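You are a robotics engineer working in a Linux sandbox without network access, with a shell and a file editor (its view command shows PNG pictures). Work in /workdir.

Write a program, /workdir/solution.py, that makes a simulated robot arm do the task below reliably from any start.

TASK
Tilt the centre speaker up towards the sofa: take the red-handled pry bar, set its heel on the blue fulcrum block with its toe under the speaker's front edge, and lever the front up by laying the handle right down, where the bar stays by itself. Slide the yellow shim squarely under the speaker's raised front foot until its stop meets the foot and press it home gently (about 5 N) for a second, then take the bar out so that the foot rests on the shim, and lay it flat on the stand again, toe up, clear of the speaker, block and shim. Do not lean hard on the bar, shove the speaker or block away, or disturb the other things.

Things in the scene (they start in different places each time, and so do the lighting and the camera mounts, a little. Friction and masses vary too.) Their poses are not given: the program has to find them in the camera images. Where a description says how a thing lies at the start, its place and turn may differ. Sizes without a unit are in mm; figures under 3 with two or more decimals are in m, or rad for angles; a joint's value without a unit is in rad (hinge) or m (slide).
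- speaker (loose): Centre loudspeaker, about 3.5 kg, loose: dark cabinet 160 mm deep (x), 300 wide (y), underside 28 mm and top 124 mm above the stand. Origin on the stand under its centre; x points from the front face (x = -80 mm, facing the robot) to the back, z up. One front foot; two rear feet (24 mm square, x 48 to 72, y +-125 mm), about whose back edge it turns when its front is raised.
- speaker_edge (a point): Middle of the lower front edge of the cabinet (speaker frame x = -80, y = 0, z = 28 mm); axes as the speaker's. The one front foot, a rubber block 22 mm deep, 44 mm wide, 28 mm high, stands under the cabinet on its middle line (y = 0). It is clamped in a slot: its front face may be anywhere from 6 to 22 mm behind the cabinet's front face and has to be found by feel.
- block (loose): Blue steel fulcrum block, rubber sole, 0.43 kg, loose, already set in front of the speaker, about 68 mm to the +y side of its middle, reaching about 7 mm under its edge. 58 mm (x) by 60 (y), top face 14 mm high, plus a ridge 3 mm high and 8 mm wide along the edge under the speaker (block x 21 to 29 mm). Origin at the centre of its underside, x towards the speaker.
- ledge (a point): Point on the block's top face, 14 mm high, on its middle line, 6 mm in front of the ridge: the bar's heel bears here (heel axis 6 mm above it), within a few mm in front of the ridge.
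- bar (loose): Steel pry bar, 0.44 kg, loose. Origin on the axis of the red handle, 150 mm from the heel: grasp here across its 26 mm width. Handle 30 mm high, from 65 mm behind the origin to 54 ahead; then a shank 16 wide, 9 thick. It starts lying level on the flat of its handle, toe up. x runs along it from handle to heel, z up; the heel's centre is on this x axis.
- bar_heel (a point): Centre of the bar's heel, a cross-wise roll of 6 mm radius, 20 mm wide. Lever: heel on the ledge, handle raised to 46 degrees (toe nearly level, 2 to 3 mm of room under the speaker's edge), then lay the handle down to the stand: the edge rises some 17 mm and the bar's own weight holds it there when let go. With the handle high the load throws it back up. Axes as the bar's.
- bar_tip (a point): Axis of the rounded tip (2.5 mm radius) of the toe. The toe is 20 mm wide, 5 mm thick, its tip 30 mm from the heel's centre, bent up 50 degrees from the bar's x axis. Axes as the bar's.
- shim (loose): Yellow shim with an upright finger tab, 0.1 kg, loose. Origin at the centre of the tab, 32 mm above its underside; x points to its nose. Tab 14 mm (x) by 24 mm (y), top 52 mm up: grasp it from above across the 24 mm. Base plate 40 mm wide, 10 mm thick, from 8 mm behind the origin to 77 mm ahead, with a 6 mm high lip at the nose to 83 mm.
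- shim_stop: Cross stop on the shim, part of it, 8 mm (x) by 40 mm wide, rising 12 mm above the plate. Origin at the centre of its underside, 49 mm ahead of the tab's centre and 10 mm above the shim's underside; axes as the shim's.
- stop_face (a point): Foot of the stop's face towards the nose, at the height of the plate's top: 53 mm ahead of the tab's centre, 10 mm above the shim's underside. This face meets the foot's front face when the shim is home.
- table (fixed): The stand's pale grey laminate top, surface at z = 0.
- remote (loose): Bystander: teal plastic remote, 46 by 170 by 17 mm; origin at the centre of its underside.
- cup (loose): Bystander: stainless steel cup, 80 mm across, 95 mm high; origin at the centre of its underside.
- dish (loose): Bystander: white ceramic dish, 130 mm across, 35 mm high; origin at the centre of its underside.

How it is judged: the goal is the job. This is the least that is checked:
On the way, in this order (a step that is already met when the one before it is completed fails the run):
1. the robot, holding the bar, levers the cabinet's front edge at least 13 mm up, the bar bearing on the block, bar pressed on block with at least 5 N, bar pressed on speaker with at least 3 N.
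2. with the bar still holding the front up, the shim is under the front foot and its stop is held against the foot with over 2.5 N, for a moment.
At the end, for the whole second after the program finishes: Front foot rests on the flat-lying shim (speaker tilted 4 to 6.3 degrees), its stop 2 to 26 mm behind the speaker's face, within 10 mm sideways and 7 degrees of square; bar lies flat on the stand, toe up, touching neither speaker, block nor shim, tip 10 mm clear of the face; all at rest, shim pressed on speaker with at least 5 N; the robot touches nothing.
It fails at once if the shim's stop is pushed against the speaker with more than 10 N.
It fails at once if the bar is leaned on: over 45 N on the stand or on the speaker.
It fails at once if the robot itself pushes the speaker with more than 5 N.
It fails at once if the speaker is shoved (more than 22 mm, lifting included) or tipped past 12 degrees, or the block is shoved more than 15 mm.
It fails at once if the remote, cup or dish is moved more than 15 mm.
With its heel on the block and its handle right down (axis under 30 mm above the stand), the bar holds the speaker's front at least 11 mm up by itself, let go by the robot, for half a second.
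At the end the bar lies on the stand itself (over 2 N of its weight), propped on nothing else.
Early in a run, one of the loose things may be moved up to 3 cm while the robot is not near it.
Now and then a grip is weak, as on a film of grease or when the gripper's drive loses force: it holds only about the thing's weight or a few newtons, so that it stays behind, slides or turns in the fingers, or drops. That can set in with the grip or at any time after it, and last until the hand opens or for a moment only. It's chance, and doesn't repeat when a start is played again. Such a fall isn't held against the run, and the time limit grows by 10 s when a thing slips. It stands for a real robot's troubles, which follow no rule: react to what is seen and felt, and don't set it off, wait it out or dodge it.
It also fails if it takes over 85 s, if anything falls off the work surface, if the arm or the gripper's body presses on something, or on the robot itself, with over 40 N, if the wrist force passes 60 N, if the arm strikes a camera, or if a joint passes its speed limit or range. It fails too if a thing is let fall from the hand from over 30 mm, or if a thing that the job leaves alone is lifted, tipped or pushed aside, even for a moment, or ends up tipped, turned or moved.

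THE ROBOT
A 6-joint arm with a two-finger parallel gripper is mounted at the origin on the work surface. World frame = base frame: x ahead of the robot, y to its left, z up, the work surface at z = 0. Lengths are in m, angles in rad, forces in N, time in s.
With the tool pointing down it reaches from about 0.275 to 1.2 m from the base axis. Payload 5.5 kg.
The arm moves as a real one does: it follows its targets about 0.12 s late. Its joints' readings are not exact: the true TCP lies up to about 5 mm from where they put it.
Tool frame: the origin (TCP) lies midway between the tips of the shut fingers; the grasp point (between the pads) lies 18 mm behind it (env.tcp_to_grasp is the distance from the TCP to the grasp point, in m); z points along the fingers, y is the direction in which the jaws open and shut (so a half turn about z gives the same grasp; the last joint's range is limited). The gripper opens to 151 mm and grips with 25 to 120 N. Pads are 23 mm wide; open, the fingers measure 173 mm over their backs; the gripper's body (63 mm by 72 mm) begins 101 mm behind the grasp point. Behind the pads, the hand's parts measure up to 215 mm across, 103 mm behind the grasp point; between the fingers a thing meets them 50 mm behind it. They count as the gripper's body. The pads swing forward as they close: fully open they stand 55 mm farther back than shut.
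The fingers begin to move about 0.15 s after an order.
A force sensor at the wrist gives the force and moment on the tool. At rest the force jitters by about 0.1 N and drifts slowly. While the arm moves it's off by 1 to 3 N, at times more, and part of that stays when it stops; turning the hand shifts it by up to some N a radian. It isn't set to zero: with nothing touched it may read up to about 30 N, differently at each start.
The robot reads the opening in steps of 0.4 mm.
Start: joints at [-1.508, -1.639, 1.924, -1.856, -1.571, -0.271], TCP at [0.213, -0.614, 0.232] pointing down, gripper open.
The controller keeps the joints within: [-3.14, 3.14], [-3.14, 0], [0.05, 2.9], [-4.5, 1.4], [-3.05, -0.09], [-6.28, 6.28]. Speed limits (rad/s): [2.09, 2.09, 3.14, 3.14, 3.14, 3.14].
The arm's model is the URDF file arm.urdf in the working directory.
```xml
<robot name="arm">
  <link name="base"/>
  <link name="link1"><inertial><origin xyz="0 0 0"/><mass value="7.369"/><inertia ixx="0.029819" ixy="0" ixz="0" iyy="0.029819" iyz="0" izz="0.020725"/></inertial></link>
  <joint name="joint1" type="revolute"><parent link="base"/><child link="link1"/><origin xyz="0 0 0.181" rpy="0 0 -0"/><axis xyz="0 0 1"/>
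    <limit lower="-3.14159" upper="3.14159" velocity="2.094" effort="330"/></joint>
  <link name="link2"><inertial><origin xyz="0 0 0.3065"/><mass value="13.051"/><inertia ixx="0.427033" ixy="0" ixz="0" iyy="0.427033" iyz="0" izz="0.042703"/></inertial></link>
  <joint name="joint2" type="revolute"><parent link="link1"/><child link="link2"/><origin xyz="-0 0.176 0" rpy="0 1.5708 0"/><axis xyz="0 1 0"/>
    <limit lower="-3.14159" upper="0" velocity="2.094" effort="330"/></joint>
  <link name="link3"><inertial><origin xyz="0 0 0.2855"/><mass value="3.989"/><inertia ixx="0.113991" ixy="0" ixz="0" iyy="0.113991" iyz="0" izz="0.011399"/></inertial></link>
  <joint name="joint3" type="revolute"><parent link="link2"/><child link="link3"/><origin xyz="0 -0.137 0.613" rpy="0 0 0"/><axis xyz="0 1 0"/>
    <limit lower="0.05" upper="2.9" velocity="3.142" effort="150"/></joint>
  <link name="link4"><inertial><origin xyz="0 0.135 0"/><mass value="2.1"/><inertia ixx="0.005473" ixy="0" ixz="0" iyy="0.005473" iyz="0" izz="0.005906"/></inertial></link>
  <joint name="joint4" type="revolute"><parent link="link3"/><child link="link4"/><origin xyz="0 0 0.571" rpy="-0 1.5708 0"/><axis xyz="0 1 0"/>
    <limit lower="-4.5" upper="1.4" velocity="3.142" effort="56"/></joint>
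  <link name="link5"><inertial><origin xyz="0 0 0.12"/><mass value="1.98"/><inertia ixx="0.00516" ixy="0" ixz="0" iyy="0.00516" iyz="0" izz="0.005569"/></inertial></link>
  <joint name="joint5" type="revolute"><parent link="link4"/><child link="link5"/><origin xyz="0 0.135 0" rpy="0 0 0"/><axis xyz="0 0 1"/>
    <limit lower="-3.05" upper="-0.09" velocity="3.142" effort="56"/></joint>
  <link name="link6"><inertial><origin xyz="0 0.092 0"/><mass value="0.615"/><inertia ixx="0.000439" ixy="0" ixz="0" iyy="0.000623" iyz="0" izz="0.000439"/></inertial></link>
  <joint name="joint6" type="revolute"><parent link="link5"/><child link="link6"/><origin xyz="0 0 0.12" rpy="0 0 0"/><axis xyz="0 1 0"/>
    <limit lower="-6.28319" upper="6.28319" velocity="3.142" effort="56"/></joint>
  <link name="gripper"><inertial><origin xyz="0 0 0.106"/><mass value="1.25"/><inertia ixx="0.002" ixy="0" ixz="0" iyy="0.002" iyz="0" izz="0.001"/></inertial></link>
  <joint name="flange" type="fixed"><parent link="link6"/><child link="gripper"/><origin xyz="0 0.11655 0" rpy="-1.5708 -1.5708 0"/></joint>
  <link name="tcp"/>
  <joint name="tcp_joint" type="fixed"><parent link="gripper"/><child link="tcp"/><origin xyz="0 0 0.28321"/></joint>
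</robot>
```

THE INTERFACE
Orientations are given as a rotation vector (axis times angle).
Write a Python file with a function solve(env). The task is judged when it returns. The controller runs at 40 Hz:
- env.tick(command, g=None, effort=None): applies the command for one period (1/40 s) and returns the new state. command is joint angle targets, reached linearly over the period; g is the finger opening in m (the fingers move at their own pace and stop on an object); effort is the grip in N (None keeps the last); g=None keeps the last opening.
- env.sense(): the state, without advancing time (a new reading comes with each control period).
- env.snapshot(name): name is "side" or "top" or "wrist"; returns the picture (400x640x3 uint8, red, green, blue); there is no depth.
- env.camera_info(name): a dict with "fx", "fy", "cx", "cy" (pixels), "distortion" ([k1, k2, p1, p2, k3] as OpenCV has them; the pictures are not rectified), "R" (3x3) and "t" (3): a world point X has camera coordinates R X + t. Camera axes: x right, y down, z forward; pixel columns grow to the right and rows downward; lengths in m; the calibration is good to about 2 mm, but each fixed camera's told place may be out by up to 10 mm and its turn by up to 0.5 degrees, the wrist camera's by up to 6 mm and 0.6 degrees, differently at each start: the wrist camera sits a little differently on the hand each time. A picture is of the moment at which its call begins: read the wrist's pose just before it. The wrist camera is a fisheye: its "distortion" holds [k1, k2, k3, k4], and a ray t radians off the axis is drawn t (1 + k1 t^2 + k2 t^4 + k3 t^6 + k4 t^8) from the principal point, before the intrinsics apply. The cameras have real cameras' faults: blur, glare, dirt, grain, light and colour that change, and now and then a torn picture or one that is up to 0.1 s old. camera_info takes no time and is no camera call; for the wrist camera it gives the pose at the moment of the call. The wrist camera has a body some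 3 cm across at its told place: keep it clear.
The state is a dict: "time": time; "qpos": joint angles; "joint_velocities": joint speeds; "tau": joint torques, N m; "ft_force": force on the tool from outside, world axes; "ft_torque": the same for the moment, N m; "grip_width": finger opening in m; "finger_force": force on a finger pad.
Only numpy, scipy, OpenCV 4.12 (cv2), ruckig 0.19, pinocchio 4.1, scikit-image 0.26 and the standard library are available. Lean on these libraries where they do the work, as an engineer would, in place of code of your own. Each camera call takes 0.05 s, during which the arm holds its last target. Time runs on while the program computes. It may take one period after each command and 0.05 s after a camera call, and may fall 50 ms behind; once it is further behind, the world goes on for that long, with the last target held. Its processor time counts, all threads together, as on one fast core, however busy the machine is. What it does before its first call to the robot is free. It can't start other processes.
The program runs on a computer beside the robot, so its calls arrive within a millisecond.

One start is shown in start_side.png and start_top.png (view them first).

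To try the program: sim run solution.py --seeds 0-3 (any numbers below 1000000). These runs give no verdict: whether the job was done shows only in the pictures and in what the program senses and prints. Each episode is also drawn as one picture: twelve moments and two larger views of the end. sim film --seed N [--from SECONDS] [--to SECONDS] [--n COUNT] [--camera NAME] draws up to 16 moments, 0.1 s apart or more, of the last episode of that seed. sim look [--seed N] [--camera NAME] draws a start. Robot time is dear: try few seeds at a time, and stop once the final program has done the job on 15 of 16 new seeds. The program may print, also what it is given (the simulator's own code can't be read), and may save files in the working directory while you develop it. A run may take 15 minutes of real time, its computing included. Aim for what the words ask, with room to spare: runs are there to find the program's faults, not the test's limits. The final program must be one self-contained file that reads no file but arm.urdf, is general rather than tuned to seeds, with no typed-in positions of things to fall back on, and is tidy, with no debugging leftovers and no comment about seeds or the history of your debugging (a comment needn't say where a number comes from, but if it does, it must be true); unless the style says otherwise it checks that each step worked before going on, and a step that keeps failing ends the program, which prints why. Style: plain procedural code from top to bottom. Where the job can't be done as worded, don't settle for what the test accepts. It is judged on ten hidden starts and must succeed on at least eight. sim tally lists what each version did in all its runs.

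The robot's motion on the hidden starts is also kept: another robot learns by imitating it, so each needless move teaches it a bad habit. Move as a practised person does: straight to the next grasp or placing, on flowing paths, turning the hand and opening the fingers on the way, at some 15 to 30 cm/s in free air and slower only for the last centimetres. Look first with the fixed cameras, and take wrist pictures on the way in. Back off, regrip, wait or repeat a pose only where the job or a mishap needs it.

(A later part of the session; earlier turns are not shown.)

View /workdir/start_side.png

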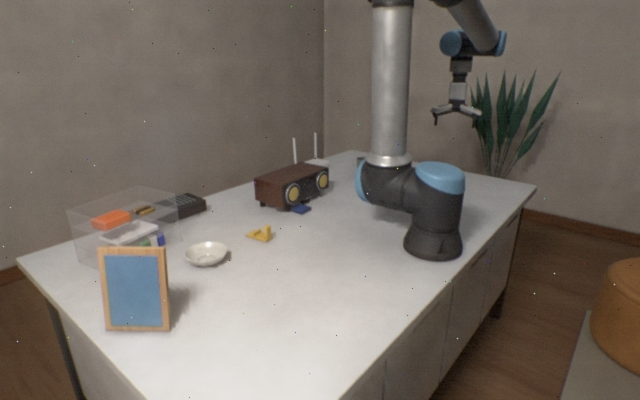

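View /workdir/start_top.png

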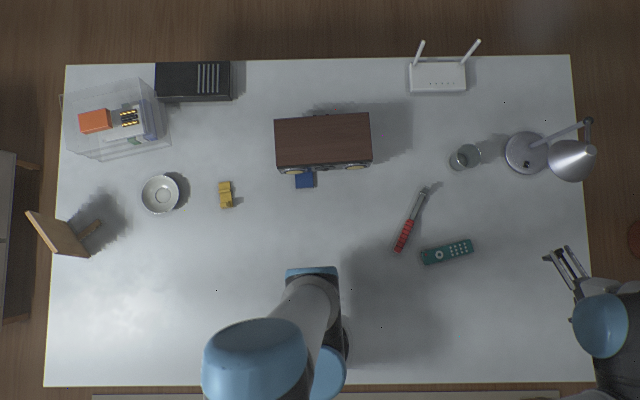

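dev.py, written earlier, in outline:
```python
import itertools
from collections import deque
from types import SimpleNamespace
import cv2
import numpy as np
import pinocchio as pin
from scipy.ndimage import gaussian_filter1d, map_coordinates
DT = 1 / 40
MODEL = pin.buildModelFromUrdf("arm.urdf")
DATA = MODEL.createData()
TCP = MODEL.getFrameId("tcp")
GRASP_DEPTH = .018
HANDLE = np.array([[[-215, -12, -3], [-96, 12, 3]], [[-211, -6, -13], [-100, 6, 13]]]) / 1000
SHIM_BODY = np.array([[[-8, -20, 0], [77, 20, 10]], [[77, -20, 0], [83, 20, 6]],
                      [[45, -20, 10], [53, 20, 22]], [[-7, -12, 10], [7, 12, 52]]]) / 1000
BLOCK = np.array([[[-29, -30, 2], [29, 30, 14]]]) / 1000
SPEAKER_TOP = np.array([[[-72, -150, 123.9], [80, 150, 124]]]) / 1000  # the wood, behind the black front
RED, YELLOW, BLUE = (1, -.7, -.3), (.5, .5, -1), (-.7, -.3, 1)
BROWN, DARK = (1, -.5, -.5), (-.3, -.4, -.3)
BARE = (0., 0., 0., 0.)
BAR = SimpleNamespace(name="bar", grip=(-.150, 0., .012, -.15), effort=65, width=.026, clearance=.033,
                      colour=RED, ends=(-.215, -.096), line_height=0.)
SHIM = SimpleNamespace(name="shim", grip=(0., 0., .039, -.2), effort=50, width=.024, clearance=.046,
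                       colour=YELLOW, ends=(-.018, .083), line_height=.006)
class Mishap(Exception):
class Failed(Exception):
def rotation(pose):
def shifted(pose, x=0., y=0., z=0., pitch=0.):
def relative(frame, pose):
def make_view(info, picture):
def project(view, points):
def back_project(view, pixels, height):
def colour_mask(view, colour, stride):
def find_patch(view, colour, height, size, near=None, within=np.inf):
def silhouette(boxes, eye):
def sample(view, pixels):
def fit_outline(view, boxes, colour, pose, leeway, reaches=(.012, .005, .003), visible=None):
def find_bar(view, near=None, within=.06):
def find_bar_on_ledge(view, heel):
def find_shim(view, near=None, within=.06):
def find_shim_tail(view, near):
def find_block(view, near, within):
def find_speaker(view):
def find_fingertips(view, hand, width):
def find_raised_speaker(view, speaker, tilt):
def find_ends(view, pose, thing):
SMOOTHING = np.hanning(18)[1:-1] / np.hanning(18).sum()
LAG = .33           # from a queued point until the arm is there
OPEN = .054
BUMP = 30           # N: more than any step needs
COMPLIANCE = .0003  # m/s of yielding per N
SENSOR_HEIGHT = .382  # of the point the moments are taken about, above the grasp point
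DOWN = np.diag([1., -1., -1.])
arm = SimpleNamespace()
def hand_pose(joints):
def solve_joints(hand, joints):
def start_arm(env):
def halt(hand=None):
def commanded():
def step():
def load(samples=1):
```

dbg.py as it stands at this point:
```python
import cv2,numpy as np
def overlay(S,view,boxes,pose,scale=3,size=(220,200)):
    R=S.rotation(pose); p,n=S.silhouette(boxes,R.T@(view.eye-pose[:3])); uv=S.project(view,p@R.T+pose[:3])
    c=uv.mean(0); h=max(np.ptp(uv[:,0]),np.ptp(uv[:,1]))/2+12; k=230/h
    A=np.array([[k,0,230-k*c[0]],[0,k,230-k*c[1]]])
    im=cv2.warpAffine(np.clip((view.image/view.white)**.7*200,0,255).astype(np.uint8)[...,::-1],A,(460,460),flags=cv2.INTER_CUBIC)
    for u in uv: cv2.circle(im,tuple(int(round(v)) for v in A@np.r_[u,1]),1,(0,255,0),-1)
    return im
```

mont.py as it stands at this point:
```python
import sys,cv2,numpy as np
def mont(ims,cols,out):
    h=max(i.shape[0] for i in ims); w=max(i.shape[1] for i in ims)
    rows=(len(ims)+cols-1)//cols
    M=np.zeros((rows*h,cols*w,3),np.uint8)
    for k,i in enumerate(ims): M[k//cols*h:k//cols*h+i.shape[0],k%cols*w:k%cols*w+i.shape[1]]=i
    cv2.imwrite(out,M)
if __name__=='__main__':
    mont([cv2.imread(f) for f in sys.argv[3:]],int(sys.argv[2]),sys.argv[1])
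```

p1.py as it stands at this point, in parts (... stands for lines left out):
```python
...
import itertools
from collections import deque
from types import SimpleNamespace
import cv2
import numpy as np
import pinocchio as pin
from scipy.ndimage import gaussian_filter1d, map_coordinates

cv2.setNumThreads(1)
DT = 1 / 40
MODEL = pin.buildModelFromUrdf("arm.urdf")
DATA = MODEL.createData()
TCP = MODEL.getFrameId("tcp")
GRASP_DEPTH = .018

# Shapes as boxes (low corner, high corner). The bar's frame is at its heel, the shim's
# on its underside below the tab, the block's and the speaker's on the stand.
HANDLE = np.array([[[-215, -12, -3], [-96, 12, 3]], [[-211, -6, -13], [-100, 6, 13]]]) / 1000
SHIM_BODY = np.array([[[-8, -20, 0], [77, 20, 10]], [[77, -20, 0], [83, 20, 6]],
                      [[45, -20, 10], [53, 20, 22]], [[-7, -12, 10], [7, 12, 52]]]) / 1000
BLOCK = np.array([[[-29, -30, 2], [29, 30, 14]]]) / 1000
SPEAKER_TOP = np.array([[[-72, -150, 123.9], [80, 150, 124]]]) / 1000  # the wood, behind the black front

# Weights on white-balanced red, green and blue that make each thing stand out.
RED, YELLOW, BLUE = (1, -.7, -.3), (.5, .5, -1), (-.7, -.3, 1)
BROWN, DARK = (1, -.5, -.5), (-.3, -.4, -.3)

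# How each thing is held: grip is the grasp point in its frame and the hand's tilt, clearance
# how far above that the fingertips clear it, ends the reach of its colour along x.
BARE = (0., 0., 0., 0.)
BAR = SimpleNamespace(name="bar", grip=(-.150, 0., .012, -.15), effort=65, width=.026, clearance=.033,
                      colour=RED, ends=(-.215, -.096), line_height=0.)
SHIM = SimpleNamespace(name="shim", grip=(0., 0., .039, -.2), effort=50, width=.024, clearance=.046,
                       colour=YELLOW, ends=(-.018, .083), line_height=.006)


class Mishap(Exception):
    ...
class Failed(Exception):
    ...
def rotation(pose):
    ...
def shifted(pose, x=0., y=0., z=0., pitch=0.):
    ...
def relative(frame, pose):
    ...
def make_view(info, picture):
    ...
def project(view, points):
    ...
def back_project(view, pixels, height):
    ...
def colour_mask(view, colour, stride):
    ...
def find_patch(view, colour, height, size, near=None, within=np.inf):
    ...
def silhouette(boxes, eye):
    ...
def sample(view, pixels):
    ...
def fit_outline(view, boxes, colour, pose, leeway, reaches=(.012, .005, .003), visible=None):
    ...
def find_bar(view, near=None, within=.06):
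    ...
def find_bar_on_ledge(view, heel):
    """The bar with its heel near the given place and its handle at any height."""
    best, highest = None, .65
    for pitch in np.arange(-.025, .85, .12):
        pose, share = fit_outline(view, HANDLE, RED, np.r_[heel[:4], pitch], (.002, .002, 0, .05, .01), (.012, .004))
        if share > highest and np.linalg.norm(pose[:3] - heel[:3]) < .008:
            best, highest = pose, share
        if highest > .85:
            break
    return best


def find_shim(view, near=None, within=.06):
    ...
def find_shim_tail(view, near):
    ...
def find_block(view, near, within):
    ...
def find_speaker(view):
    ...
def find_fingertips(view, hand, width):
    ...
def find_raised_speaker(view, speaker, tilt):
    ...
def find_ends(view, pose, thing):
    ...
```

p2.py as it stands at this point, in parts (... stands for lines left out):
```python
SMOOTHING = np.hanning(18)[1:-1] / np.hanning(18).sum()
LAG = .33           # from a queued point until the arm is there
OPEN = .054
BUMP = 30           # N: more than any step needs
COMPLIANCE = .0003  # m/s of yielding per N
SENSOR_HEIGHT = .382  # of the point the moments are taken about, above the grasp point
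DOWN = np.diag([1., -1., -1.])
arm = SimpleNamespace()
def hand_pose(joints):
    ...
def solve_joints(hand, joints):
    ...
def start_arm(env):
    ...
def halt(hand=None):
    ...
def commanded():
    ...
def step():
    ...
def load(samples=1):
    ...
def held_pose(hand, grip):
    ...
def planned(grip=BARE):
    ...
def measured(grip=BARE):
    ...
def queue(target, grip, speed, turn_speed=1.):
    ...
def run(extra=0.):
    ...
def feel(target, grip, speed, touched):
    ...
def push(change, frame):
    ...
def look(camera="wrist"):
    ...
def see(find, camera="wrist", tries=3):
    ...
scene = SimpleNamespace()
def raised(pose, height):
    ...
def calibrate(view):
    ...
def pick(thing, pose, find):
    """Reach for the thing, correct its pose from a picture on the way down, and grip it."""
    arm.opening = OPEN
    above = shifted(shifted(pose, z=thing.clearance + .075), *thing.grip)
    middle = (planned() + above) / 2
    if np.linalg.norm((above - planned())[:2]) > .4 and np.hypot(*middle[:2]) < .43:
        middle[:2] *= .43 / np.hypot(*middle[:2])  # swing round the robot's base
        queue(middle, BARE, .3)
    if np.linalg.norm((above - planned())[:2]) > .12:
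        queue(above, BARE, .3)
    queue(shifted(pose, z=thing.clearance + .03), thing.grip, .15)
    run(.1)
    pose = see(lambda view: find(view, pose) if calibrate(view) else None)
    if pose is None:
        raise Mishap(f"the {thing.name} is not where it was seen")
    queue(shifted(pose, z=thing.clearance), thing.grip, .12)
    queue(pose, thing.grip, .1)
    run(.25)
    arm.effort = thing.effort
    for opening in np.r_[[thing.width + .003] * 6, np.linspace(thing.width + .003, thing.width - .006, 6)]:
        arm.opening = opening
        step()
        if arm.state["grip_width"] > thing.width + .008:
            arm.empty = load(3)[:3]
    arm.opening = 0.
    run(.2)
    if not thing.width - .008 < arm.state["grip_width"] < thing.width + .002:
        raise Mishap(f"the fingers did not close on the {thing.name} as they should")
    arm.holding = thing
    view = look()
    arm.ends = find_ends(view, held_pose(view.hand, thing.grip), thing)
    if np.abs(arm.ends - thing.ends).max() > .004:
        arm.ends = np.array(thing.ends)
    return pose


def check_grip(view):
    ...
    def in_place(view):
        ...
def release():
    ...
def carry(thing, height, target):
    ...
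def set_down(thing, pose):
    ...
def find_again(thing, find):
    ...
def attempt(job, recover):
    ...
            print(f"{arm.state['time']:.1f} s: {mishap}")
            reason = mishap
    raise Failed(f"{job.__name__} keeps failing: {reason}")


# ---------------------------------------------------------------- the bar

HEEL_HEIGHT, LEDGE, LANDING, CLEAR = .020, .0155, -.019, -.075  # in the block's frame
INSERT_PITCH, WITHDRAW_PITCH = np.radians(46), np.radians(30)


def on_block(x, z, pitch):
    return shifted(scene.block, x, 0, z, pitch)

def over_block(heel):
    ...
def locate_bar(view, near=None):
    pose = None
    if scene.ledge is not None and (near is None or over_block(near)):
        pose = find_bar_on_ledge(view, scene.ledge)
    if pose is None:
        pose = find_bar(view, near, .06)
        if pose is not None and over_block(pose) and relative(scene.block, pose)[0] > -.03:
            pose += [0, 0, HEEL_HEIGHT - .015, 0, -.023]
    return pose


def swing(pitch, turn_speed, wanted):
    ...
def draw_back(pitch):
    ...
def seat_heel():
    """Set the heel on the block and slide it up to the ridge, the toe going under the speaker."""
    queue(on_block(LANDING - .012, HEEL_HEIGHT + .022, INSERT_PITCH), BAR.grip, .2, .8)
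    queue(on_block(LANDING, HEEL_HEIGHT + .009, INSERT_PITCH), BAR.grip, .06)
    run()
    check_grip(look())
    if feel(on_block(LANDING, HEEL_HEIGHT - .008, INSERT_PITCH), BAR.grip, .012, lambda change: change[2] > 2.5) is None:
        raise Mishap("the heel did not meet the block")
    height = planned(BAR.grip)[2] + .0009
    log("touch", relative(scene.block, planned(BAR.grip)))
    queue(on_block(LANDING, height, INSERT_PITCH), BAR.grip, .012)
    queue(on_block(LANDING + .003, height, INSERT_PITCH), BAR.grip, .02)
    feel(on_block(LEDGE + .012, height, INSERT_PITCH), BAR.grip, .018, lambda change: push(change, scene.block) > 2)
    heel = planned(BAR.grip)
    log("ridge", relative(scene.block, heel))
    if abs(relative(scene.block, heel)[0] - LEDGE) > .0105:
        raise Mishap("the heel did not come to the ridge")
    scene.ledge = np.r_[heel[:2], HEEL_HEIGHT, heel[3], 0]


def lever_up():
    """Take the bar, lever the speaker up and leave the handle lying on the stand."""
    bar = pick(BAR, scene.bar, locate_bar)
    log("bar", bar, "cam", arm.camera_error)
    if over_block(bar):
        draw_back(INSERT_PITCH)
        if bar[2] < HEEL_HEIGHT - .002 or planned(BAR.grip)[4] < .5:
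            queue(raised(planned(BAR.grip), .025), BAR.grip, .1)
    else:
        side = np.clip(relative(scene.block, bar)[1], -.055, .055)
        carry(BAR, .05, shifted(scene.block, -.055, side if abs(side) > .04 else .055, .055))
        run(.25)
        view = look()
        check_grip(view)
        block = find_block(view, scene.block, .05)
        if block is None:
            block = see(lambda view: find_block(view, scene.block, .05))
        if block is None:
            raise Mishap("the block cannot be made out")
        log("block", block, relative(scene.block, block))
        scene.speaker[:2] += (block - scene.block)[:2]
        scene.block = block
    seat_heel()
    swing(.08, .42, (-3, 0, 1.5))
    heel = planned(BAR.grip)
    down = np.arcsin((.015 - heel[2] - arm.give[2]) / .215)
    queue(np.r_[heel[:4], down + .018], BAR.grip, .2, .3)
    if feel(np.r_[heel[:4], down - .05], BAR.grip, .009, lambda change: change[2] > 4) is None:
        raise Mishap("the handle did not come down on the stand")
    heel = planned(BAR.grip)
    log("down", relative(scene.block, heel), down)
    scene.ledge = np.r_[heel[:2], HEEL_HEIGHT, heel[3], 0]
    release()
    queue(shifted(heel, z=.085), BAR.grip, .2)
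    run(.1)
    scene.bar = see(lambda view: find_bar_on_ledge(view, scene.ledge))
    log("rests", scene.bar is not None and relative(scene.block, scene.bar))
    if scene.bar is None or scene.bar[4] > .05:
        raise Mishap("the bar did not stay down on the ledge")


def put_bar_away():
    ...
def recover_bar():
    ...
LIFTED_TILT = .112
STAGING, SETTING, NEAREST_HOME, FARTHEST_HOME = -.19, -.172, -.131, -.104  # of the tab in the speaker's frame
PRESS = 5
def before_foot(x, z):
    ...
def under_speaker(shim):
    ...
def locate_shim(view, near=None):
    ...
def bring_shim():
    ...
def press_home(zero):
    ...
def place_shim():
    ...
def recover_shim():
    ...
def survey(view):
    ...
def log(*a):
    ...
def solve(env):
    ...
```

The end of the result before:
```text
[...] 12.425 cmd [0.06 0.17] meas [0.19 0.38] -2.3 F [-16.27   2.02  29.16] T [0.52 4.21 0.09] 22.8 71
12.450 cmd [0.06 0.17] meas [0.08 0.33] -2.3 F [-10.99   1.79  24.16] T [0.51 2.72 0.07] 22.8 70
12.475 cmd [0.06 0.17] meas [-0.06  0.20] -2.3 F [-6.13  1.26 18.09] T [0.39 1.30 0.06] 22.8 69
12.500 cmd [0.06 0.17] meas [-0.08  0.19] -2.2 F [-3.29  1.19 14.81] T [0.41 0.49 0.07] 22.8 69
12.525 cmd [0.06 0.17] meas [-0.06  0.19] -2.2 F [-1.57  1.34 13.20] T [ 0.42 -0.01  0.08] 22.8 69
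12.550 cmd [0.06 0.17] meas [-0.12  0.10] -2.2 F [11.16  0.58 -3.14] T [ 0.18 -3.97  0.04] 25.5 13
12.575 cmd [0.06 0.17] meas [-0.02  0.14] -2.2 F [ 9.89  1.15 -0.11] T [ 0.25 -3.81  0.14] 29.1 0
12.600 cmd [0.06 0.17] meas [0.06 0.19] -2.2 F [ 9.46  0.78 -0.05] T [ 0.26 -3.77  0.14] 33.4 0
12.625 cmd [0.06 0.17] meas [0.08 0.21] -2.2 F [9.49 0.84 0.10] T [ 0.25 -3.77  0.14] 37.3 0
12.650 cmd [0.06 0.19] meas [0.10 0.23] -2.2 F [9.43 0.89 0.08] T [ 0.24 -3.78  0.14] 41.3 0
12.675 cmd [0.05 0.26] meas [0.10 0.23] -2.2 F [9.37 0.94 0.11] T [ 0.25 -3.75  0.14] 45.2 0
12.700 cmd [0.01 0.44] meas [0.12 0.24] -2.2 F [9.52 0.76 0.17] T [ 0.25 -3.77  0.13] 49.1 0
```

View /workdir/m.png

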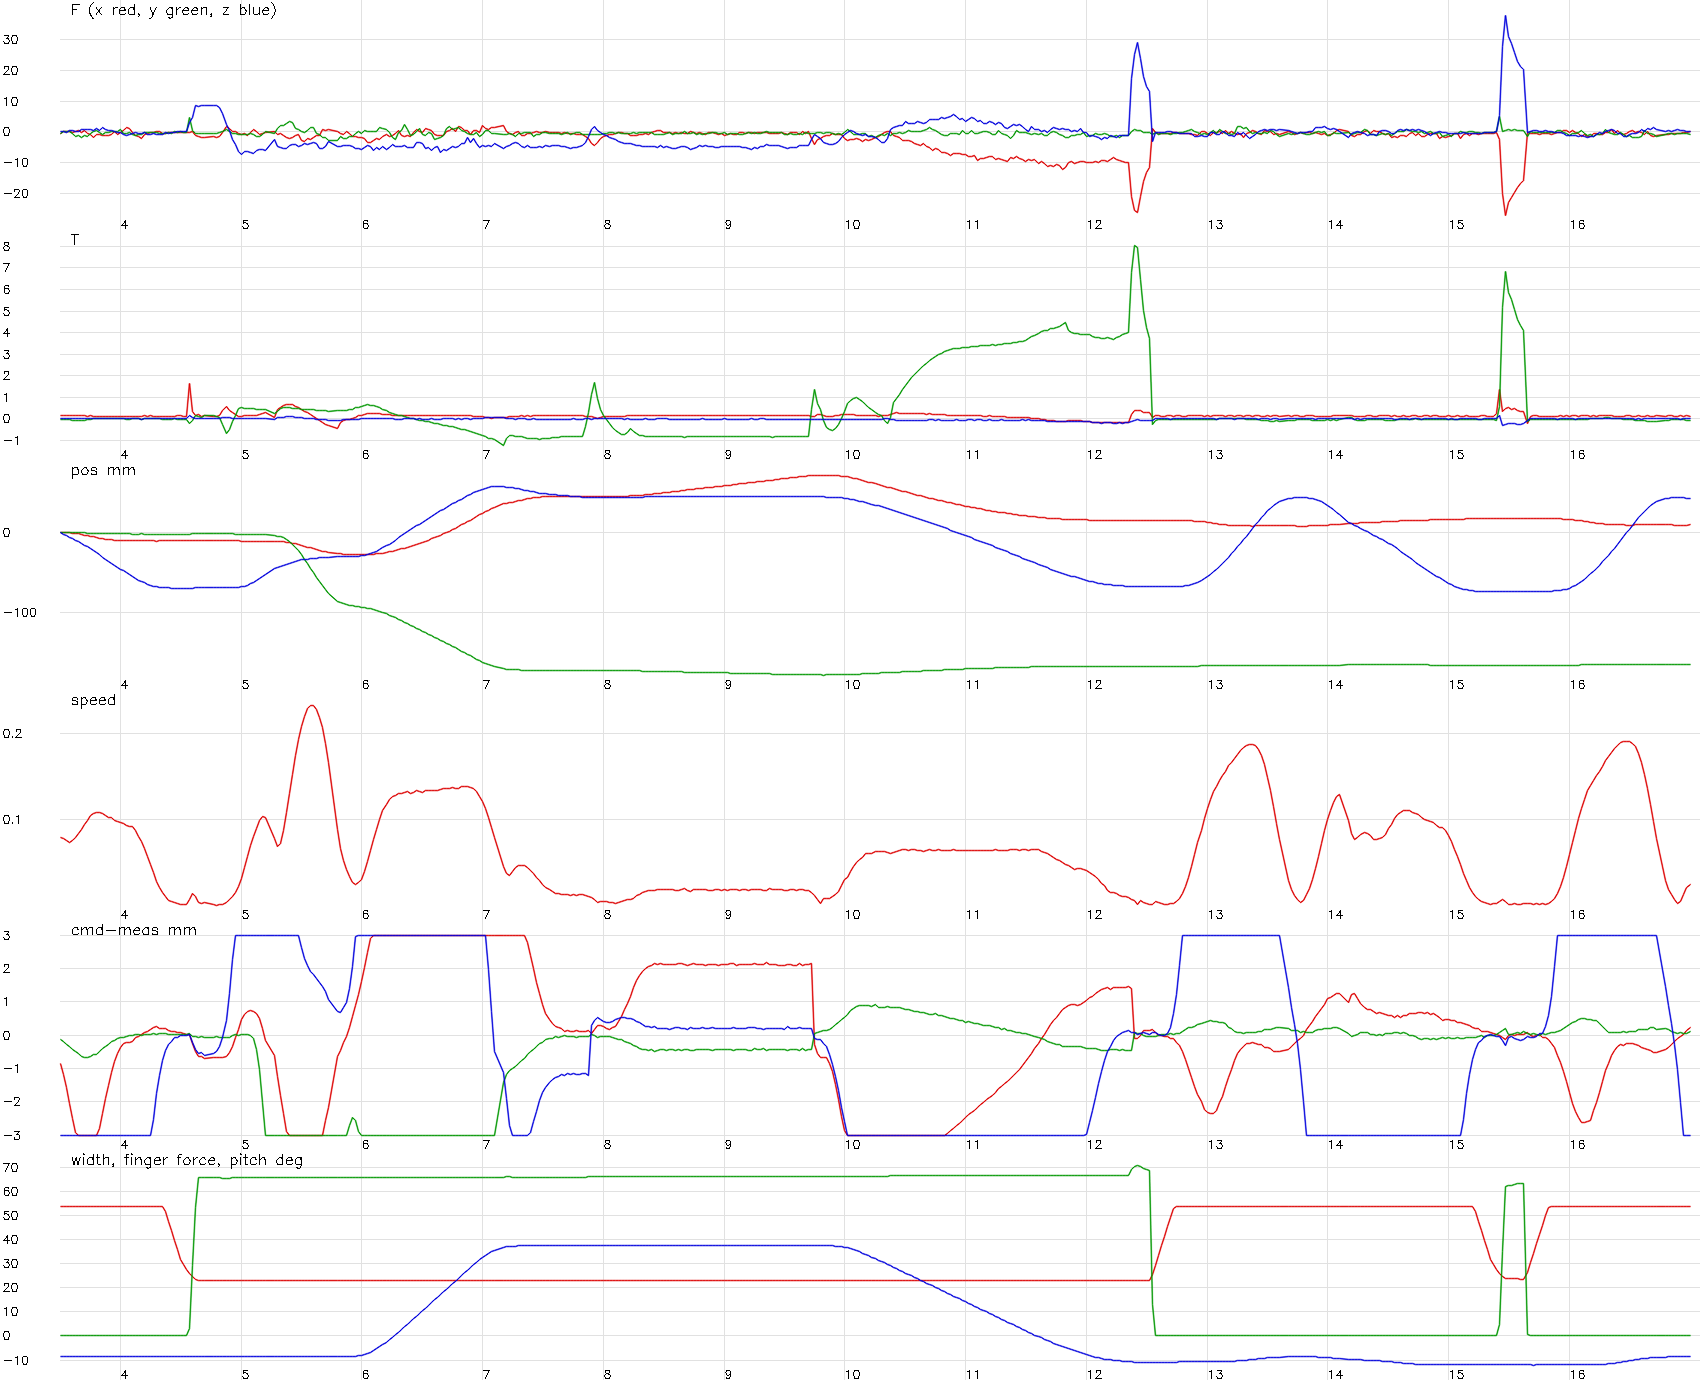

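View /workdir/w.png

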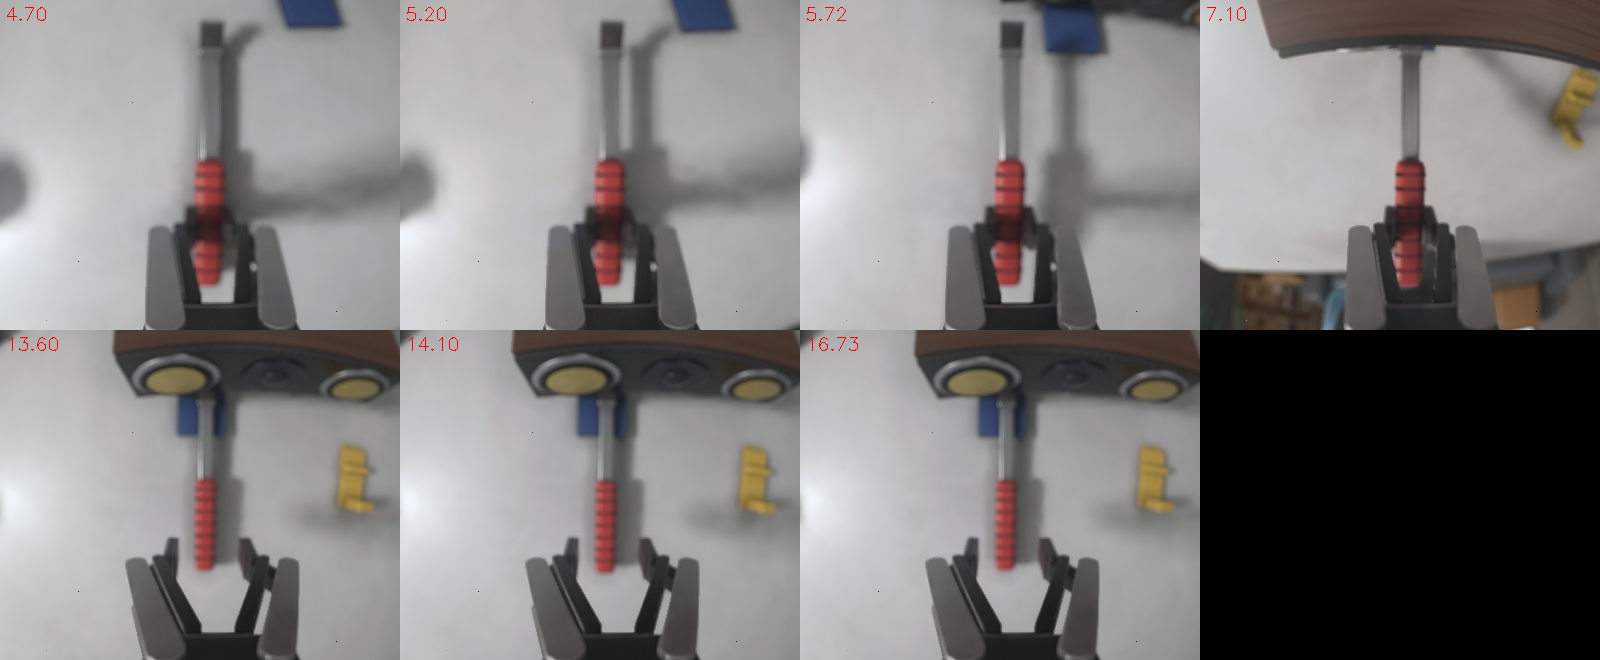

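```bash
cd /workdir; cat > t7.py <<'E'
import dev as S,pickle,numpy as np,sys,time
from dbg import overlay; from mont import mont
import cv2
np.set_printoptions(precision=4,suppress=True)
log,pics,ce=pickle.load(open(f'd/r_5849.pkl','rb')); blk=np.array([0.5796,-0.0191,0,-0.1921,0]); ims=[]
for n,c,s,im in pics[1:9]:
    v=S.make_view(c,im); h=S.hand_pose(s['qpos']); v.eye-=S.rotation(h)@ce
    p,sh=S.fit_outline(v,S.BLOCK,S.BLUE,blk,(.01,.01,0,.05,0),visible=lambda p:p[:,0]<.0)
    p2,sh2=S.fit_outline(v,S.BLOCK,S.BLUE,blk,(.01,.01,.01,.05,0),visible=lambda p:p[:,0]<.0)
    b=S.find_bar(v); print(s['time'],'eye',S.relative(blk,np.r_[v.eye,0,0])[:3],'blk',S.relative(blk,p)[:4],round(sh,2),S.relative(blk,p2)[:3],'bar',b is not None and S.relative(blk,b))
    if s['finger_force']>1:
        bar=S.held_pose(h,S.BAR.grip); i=cv2.resize(np.clip(v.image/v.white*190,0,255).astype(np.uint8)[:200,260:400,::-1],None,fx=4,fy=4,interpolation=cv2.INTER_CUBIC)
        for q in [(0,.01,0),(0,-.01,0),(.0218,.01,.023),(.0218,-.01,.023),(-.096,.01,0)]:
            u=(S.project(v,S.shifted(bar,*q)[None,:3])[0]-(260,0)+.5)*4; cv2.circle(i,(int(u[0]),int(u[1])),3,(0,255,0),-1)
        ims.append(i)
mont(ims,4,'m.png')
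E
python3 t7.py
```

View /workdir/m.png

```text
3.275 eye [-0.118   0.1529  0.3358] blk [-0.0031  0.0057  0.     -0.0071] 1.0 [-0.001   0.002  -0.0081] bar [-0.056   0.1219  0.015  -0.2349  0.    ]
4.7 eye [-0.1278  0.1514  0.246 ] blk [-0.0015  0.004   0.     -0.0048] 1.0 [ 0.001   0.     -0.0067] bar [-0.0546  0.1215  0.015  -0.2448  0.    ]
5.2 eye [-0.1284  0.1509  0.2623] blk [-0.0015  0.0041  0.     -0.0004] 1.0 [ 0.0008  0.0004 -0.0063] bar [-0.0578  0.1229  0.015  -0.2308  0.    ]
5.725 eye [-0.1281  0.0893  0.2841] blk [-0.      0.0001  0.      0.003 ] 1.0 [ 0.0016 -0.0015 -0.0047] bar [-0.0537  0.0724  0.015  -0.0649  0.    ]
7.1 eye [0.0754 0.014  0.2595] blk [-0.0076  0.0076  0.      0.0196] 0.31 [-0.0066  0.0078  0.0018] bar False
13.6 eye [-0.0802  0.0116  0.3534] blk [-0.0014  0.0048  0.     -0.0074] 0.85 [-0.0015  0.0048  0.0009] bar [ 0.0047  0.0007  0.015  -0.0032  0.    ]
14.1 eye [-0.0802  0.0121  0.338 ] blk [-0.0016  0.0052  0.     -0.0073] 0.85 [-0.0001  0.0052 -0.0097] bar [ 0.0072  0.0012  0.015  -0.0027  0.    ]
16.725 eye [-0.0795  0.0128  0.3535] blk [-0.0019  0.0049  0.     -0.0052] 0.85 [-0.0016  0.0049 -0.0023] bar [ 0.0054  0.0007  0.015  -0.0074  0.    ]
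```

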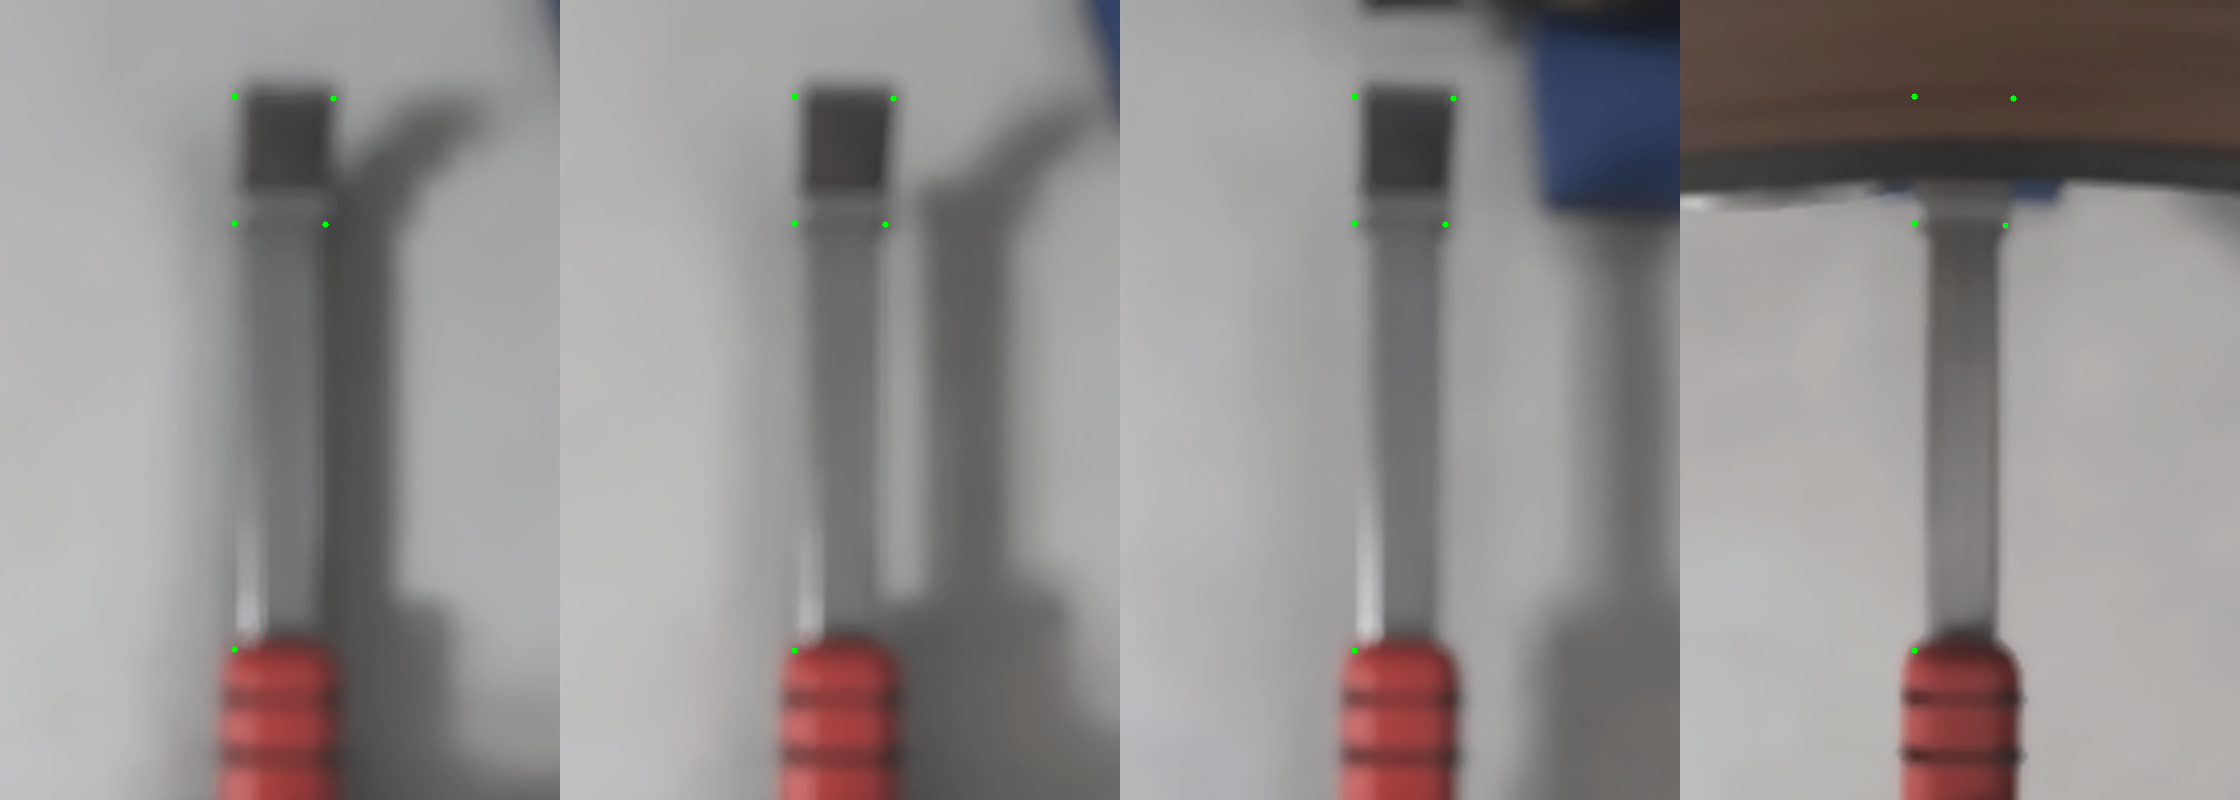

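```bash
cd /workdir; cat > t8.py <<'E'
import dev as S,pickle,numpy as np,sys,cv2
from mont import mont
log,pics,ce=pickle.load(open(f'd/r_5849.pkl','rb')); blk=np.array([0.5796,-0.0191,0,-0.1921,0]); ims=[]
for n,c,s,im in [pics[5+1],pics[7],pics[8]]:
    v=S.make_view(c,im); v.image=im; h=S.hand_pose(s['qpos']); v.eye-=S.rotation(h)@ce
    p,sh=S.fit_outline(v,S.BLOCK,S.BLUE,blk,(.01,.01,0,.05,0),visible=lambda p:p[:,0]<.0)
    X,Y=np.meshgrid(np.linspace(.05,-.04,721),np.linspace(.04,-.04,641),indexing='ij')
    P=np.stack([X,Y,X*0+.02],-1)@S.rotation(p).T+p[:3]
    i=(np.clip(np.nan_to_num(S.sample(v,S.project(v,P))),0,1)**.7*255).astype(np.uint8)[...,::-1].copy()
    for x in range(-30,45,5): r=(50-x)*8; cv2.line(i,(0,r),(60,r),(0,255,0)); cv2.putText(i,str(x),(62,r+4),0,.45,(0,255,0))
    ims.append(i)
mont(ims,3,'m.png')
E
python3 t8.py; sim film --seed 2 --from 9.6 --to 13.4 --n 6 --camera wrist
```

View /workdir/m.png

```text
picture: /workdir/pics/part_0_2.png
```

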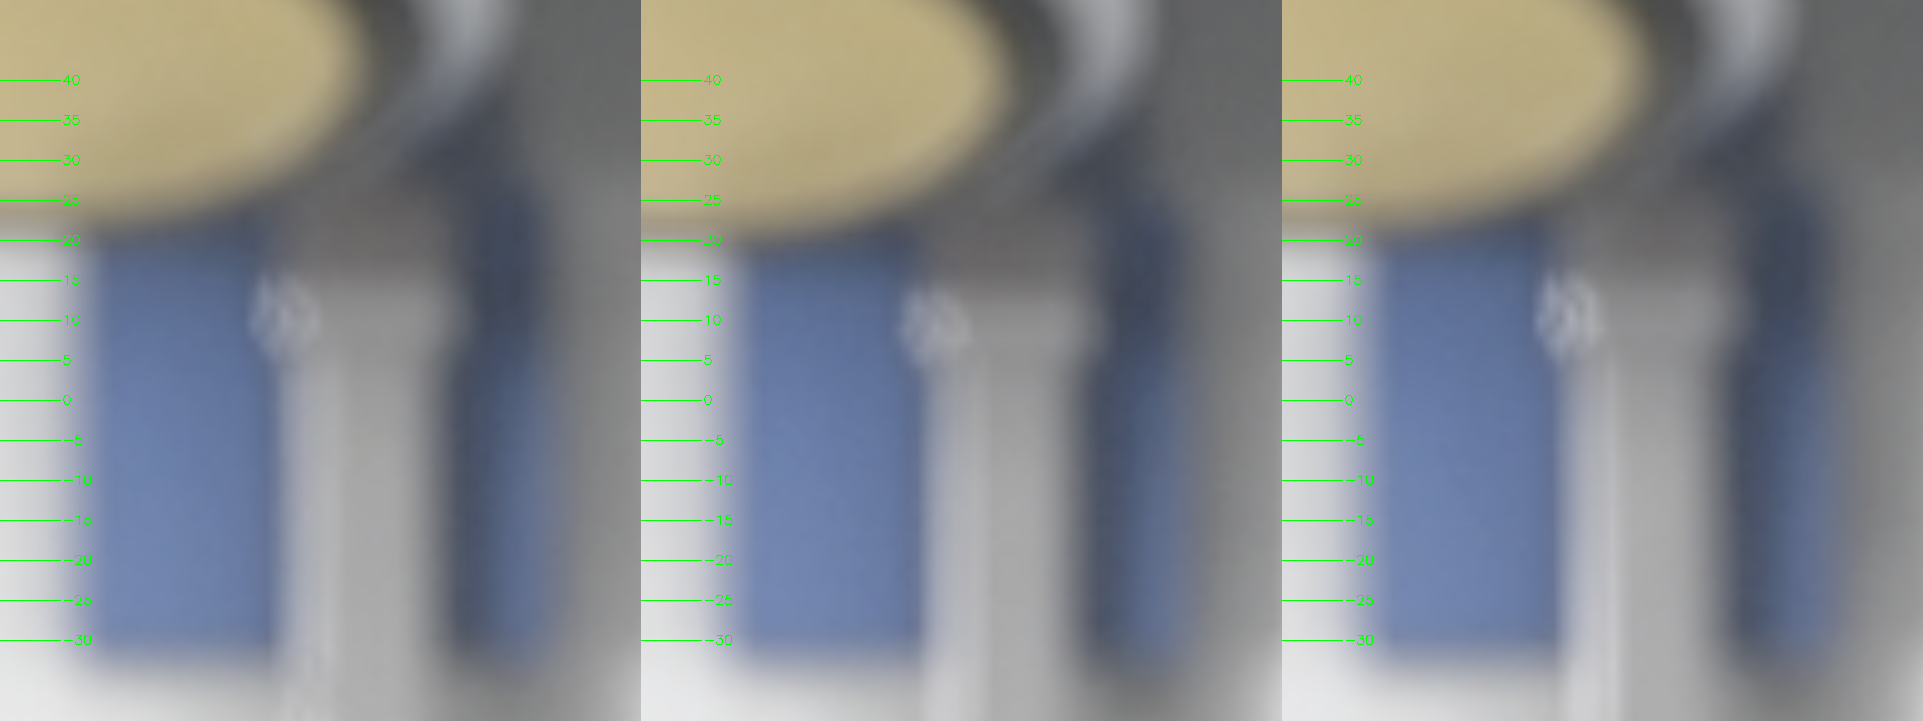

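```bash
cd /workdir; cat > ed.py <<'E'
def edit(f,*pairs):
    s=open(f).read()
    for a,b in zip(pairs[::2],pairs[1::2]):
        assert s.count(a)==1,(s.count(a),a)
        s=s.replace(a,b)
    open(f,'w').write(s)
E
python3 - <<'E'
from ed import edit
edit('p1.py',"[[[-29, -30, 2], [29, 30, 14]]]","[[[-29, -30, 9], [29, 30, 14]]]",
"grip=(-.150, 0., .012, -.15)","grip=(-.150, 0., .0135, -.15)",
"np.arange(-.025, .85, .12)","np.arange(REST_PITCH, .85, .12)",
"(.002, .002, 0, .05, .01), (.012, .004))","(.003, .003, 0, .05, 0), (.012, .004))",
"GRASP_DEPTH = .018\n","GRASP_DEPTH = .018\nREST_PITCH = -.023  # of the bar with its heel on the block and its handle on the stand\n")
edit('p2.py',".020, .0155, -.019, -.075",".020, .0155, -.023, -.075","HEEL_HEIGHT - .015, 0, -.023]","HEEL_HEIGHT - .015, 0, REST_PITCH]",
"        run(.25)\n        view = look()\n        check_grip(view)\n        block","        run(.33)\n        view = look()\n        check_grip(view)\n        block",
"> .0105:","> .012:","LEDGE + .012, height","LEDGE + .014, height",
"(-3, 0, 1.5)","(-5, 0, 1.5)","down + .018]","down + .021]","BAR.grip, .009, lambda change: change[2] > 4","BAR.grip, .004, lambda change: change[2] > 3.5",
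"down - .05]","down - .03]","BUMP = 30 ","BUMP = 35 ")
E
cat p1.py p2.py rec.py > dev.py; sim run dev.py --seeds 1-2
```

```text
seed 1: ran (37.58 s)
  peaks (forces smoothed over 0.04 s; joint_speed as a share of its limit): {'wrist_N': 30.91, 'joint_speed': 0.43}
  printed:
      3.52 bar [ 0.5548 -0.1758  0.015   0.1448  0.    ] cam [-0.0034  0.0034 -0.    ]
      4.03 ends [-8.5 -5. ]
      4.03 ends [-8.5 -5. ]
    4.0 s: the bar has shifted in the fingers
      7.85 bar [ 0.5486 -0.1737  0.015   0.1538  0.    ] cam [-0.0034  0.0034 -0.    ]
      8.35 ends [0.5 1. ]
      9.85 ends [-0.5  2. ]
      9.85 block [0.5708 0.2085 0.     0.2074 0.    ] [0.0099 0.0007 0.     0.0248 0.    ]
      11.22 ends [-0.5  1. ]
      12.15 touch [-0.0232  0.      0.022  -0.      0.8032]
      14.40 ridge [0.0099 0.     0.0226 0.     0.8032]
      17.32 down [ 0.0091 -0.      0.021  -0.0001 -0.0258] -0.03416694316884533
      18.10 rests [ 0.0079 -0.0009  0.02   -0.0069 -0.023 ]
      20.73 shim [ 0.4501  0.3441  0.     -0.1445  0.    ]
      21.30 ends [1. 0.]
      22.62 ends [1.5 1.5]
      22.62 speaker [-0.0052 -0.0093  0.      0.0601  0.    ] -0.0016200353040367044
      23.88 touch [-0.172   0.      0.0007  0.      0.    ]
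      26.62 stop [-0.1259  0.      0.0012 -0.      0.0003]
      28.95 pressed [0.0006 0.0001 0.     0.     0.    ]
      31.88 bar [ 0.0052  0.0023  0.0199 -0.0087 -0.023 ]
      33.62 resting (array([ 0.0029,  0.0002,  0.    , -0.0295,  0.    ]), np.float64(-0.003942415731794533))
      33.62 ends [0.5 0.5]
      36.23 laid [-0.0737 -0.0021  0.015  -0.0116  0.    ]
    Done: the speaker rests on the shim and the bar lies on the stand.
    d/r_3896.pkl
seed 2: ran (42.1 s)
  peaks (forces smoothed over 0.04 s; joint_speed as a share of its limit): {'wrist_N': 40.02, 'joint_speed': 0.43}
  printed:
      4.70 bar [ 0.548   0.1113  0.015  -0.427   0.    ] cam [-0.0047 -0.0025  0.    ]
      5.20 ends [1. 1.]
      5.80 ends [1. 1.]
      5.80 block [ 0.5765 -0.0151  0.     -0.1925  0.    ] [-0.0059 -0.0036  0.      0.009   0.    ]
      7.17 ends [-1.   0.5]
      7.65 touch [-0.0238  0.      0.0276  0.0001  0.8039]
      10.20 ridge [0.0143 0.     0.0284 0.0001 0.8035]
      13.18 down [ 0.0112 -0.      0.0287 -0.0001 -0.0607] -0.0716364953868079
      13.95 rests [ 0.0129  0.0011  0.02   -0.0005 -0.023 ]
      16.90 shim [ 0.4252 -0.2081  0.     -0.247   0.    ]
      17.48 ends [0. 0.]
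      18.50 ends [ 0.  -0.5]
      18.50 speaker [-0.0027  0.004   0.      0.033   0.    ] -0.003609147122556634
      19.68 touch [-0.172  -0.      0.0003 -0.0001  0.    ]
      23.62 stop [-0.1211  0.      0.0008  0.      0.0002]
      25.75 pressed [ 0.0005 -0.0001  0.      0.      0.    ]
    28.6 s: the hand bumped into something
    31.6 s: the hand bumped into something
    34.7 s: the hand bumped into something
    37.8 s: the hand bumped into something
    40.8 s: the hand bumped into something
    Stopped: put_bar_away keeps failing: the hand bumped into something.
    d/r_5849.pkl
seed 1 drawn, picture: /workdir/pics/film_8_1.png
seed 2 drawn, picture: /workdir/pics/film_8_2.png
2 run
```

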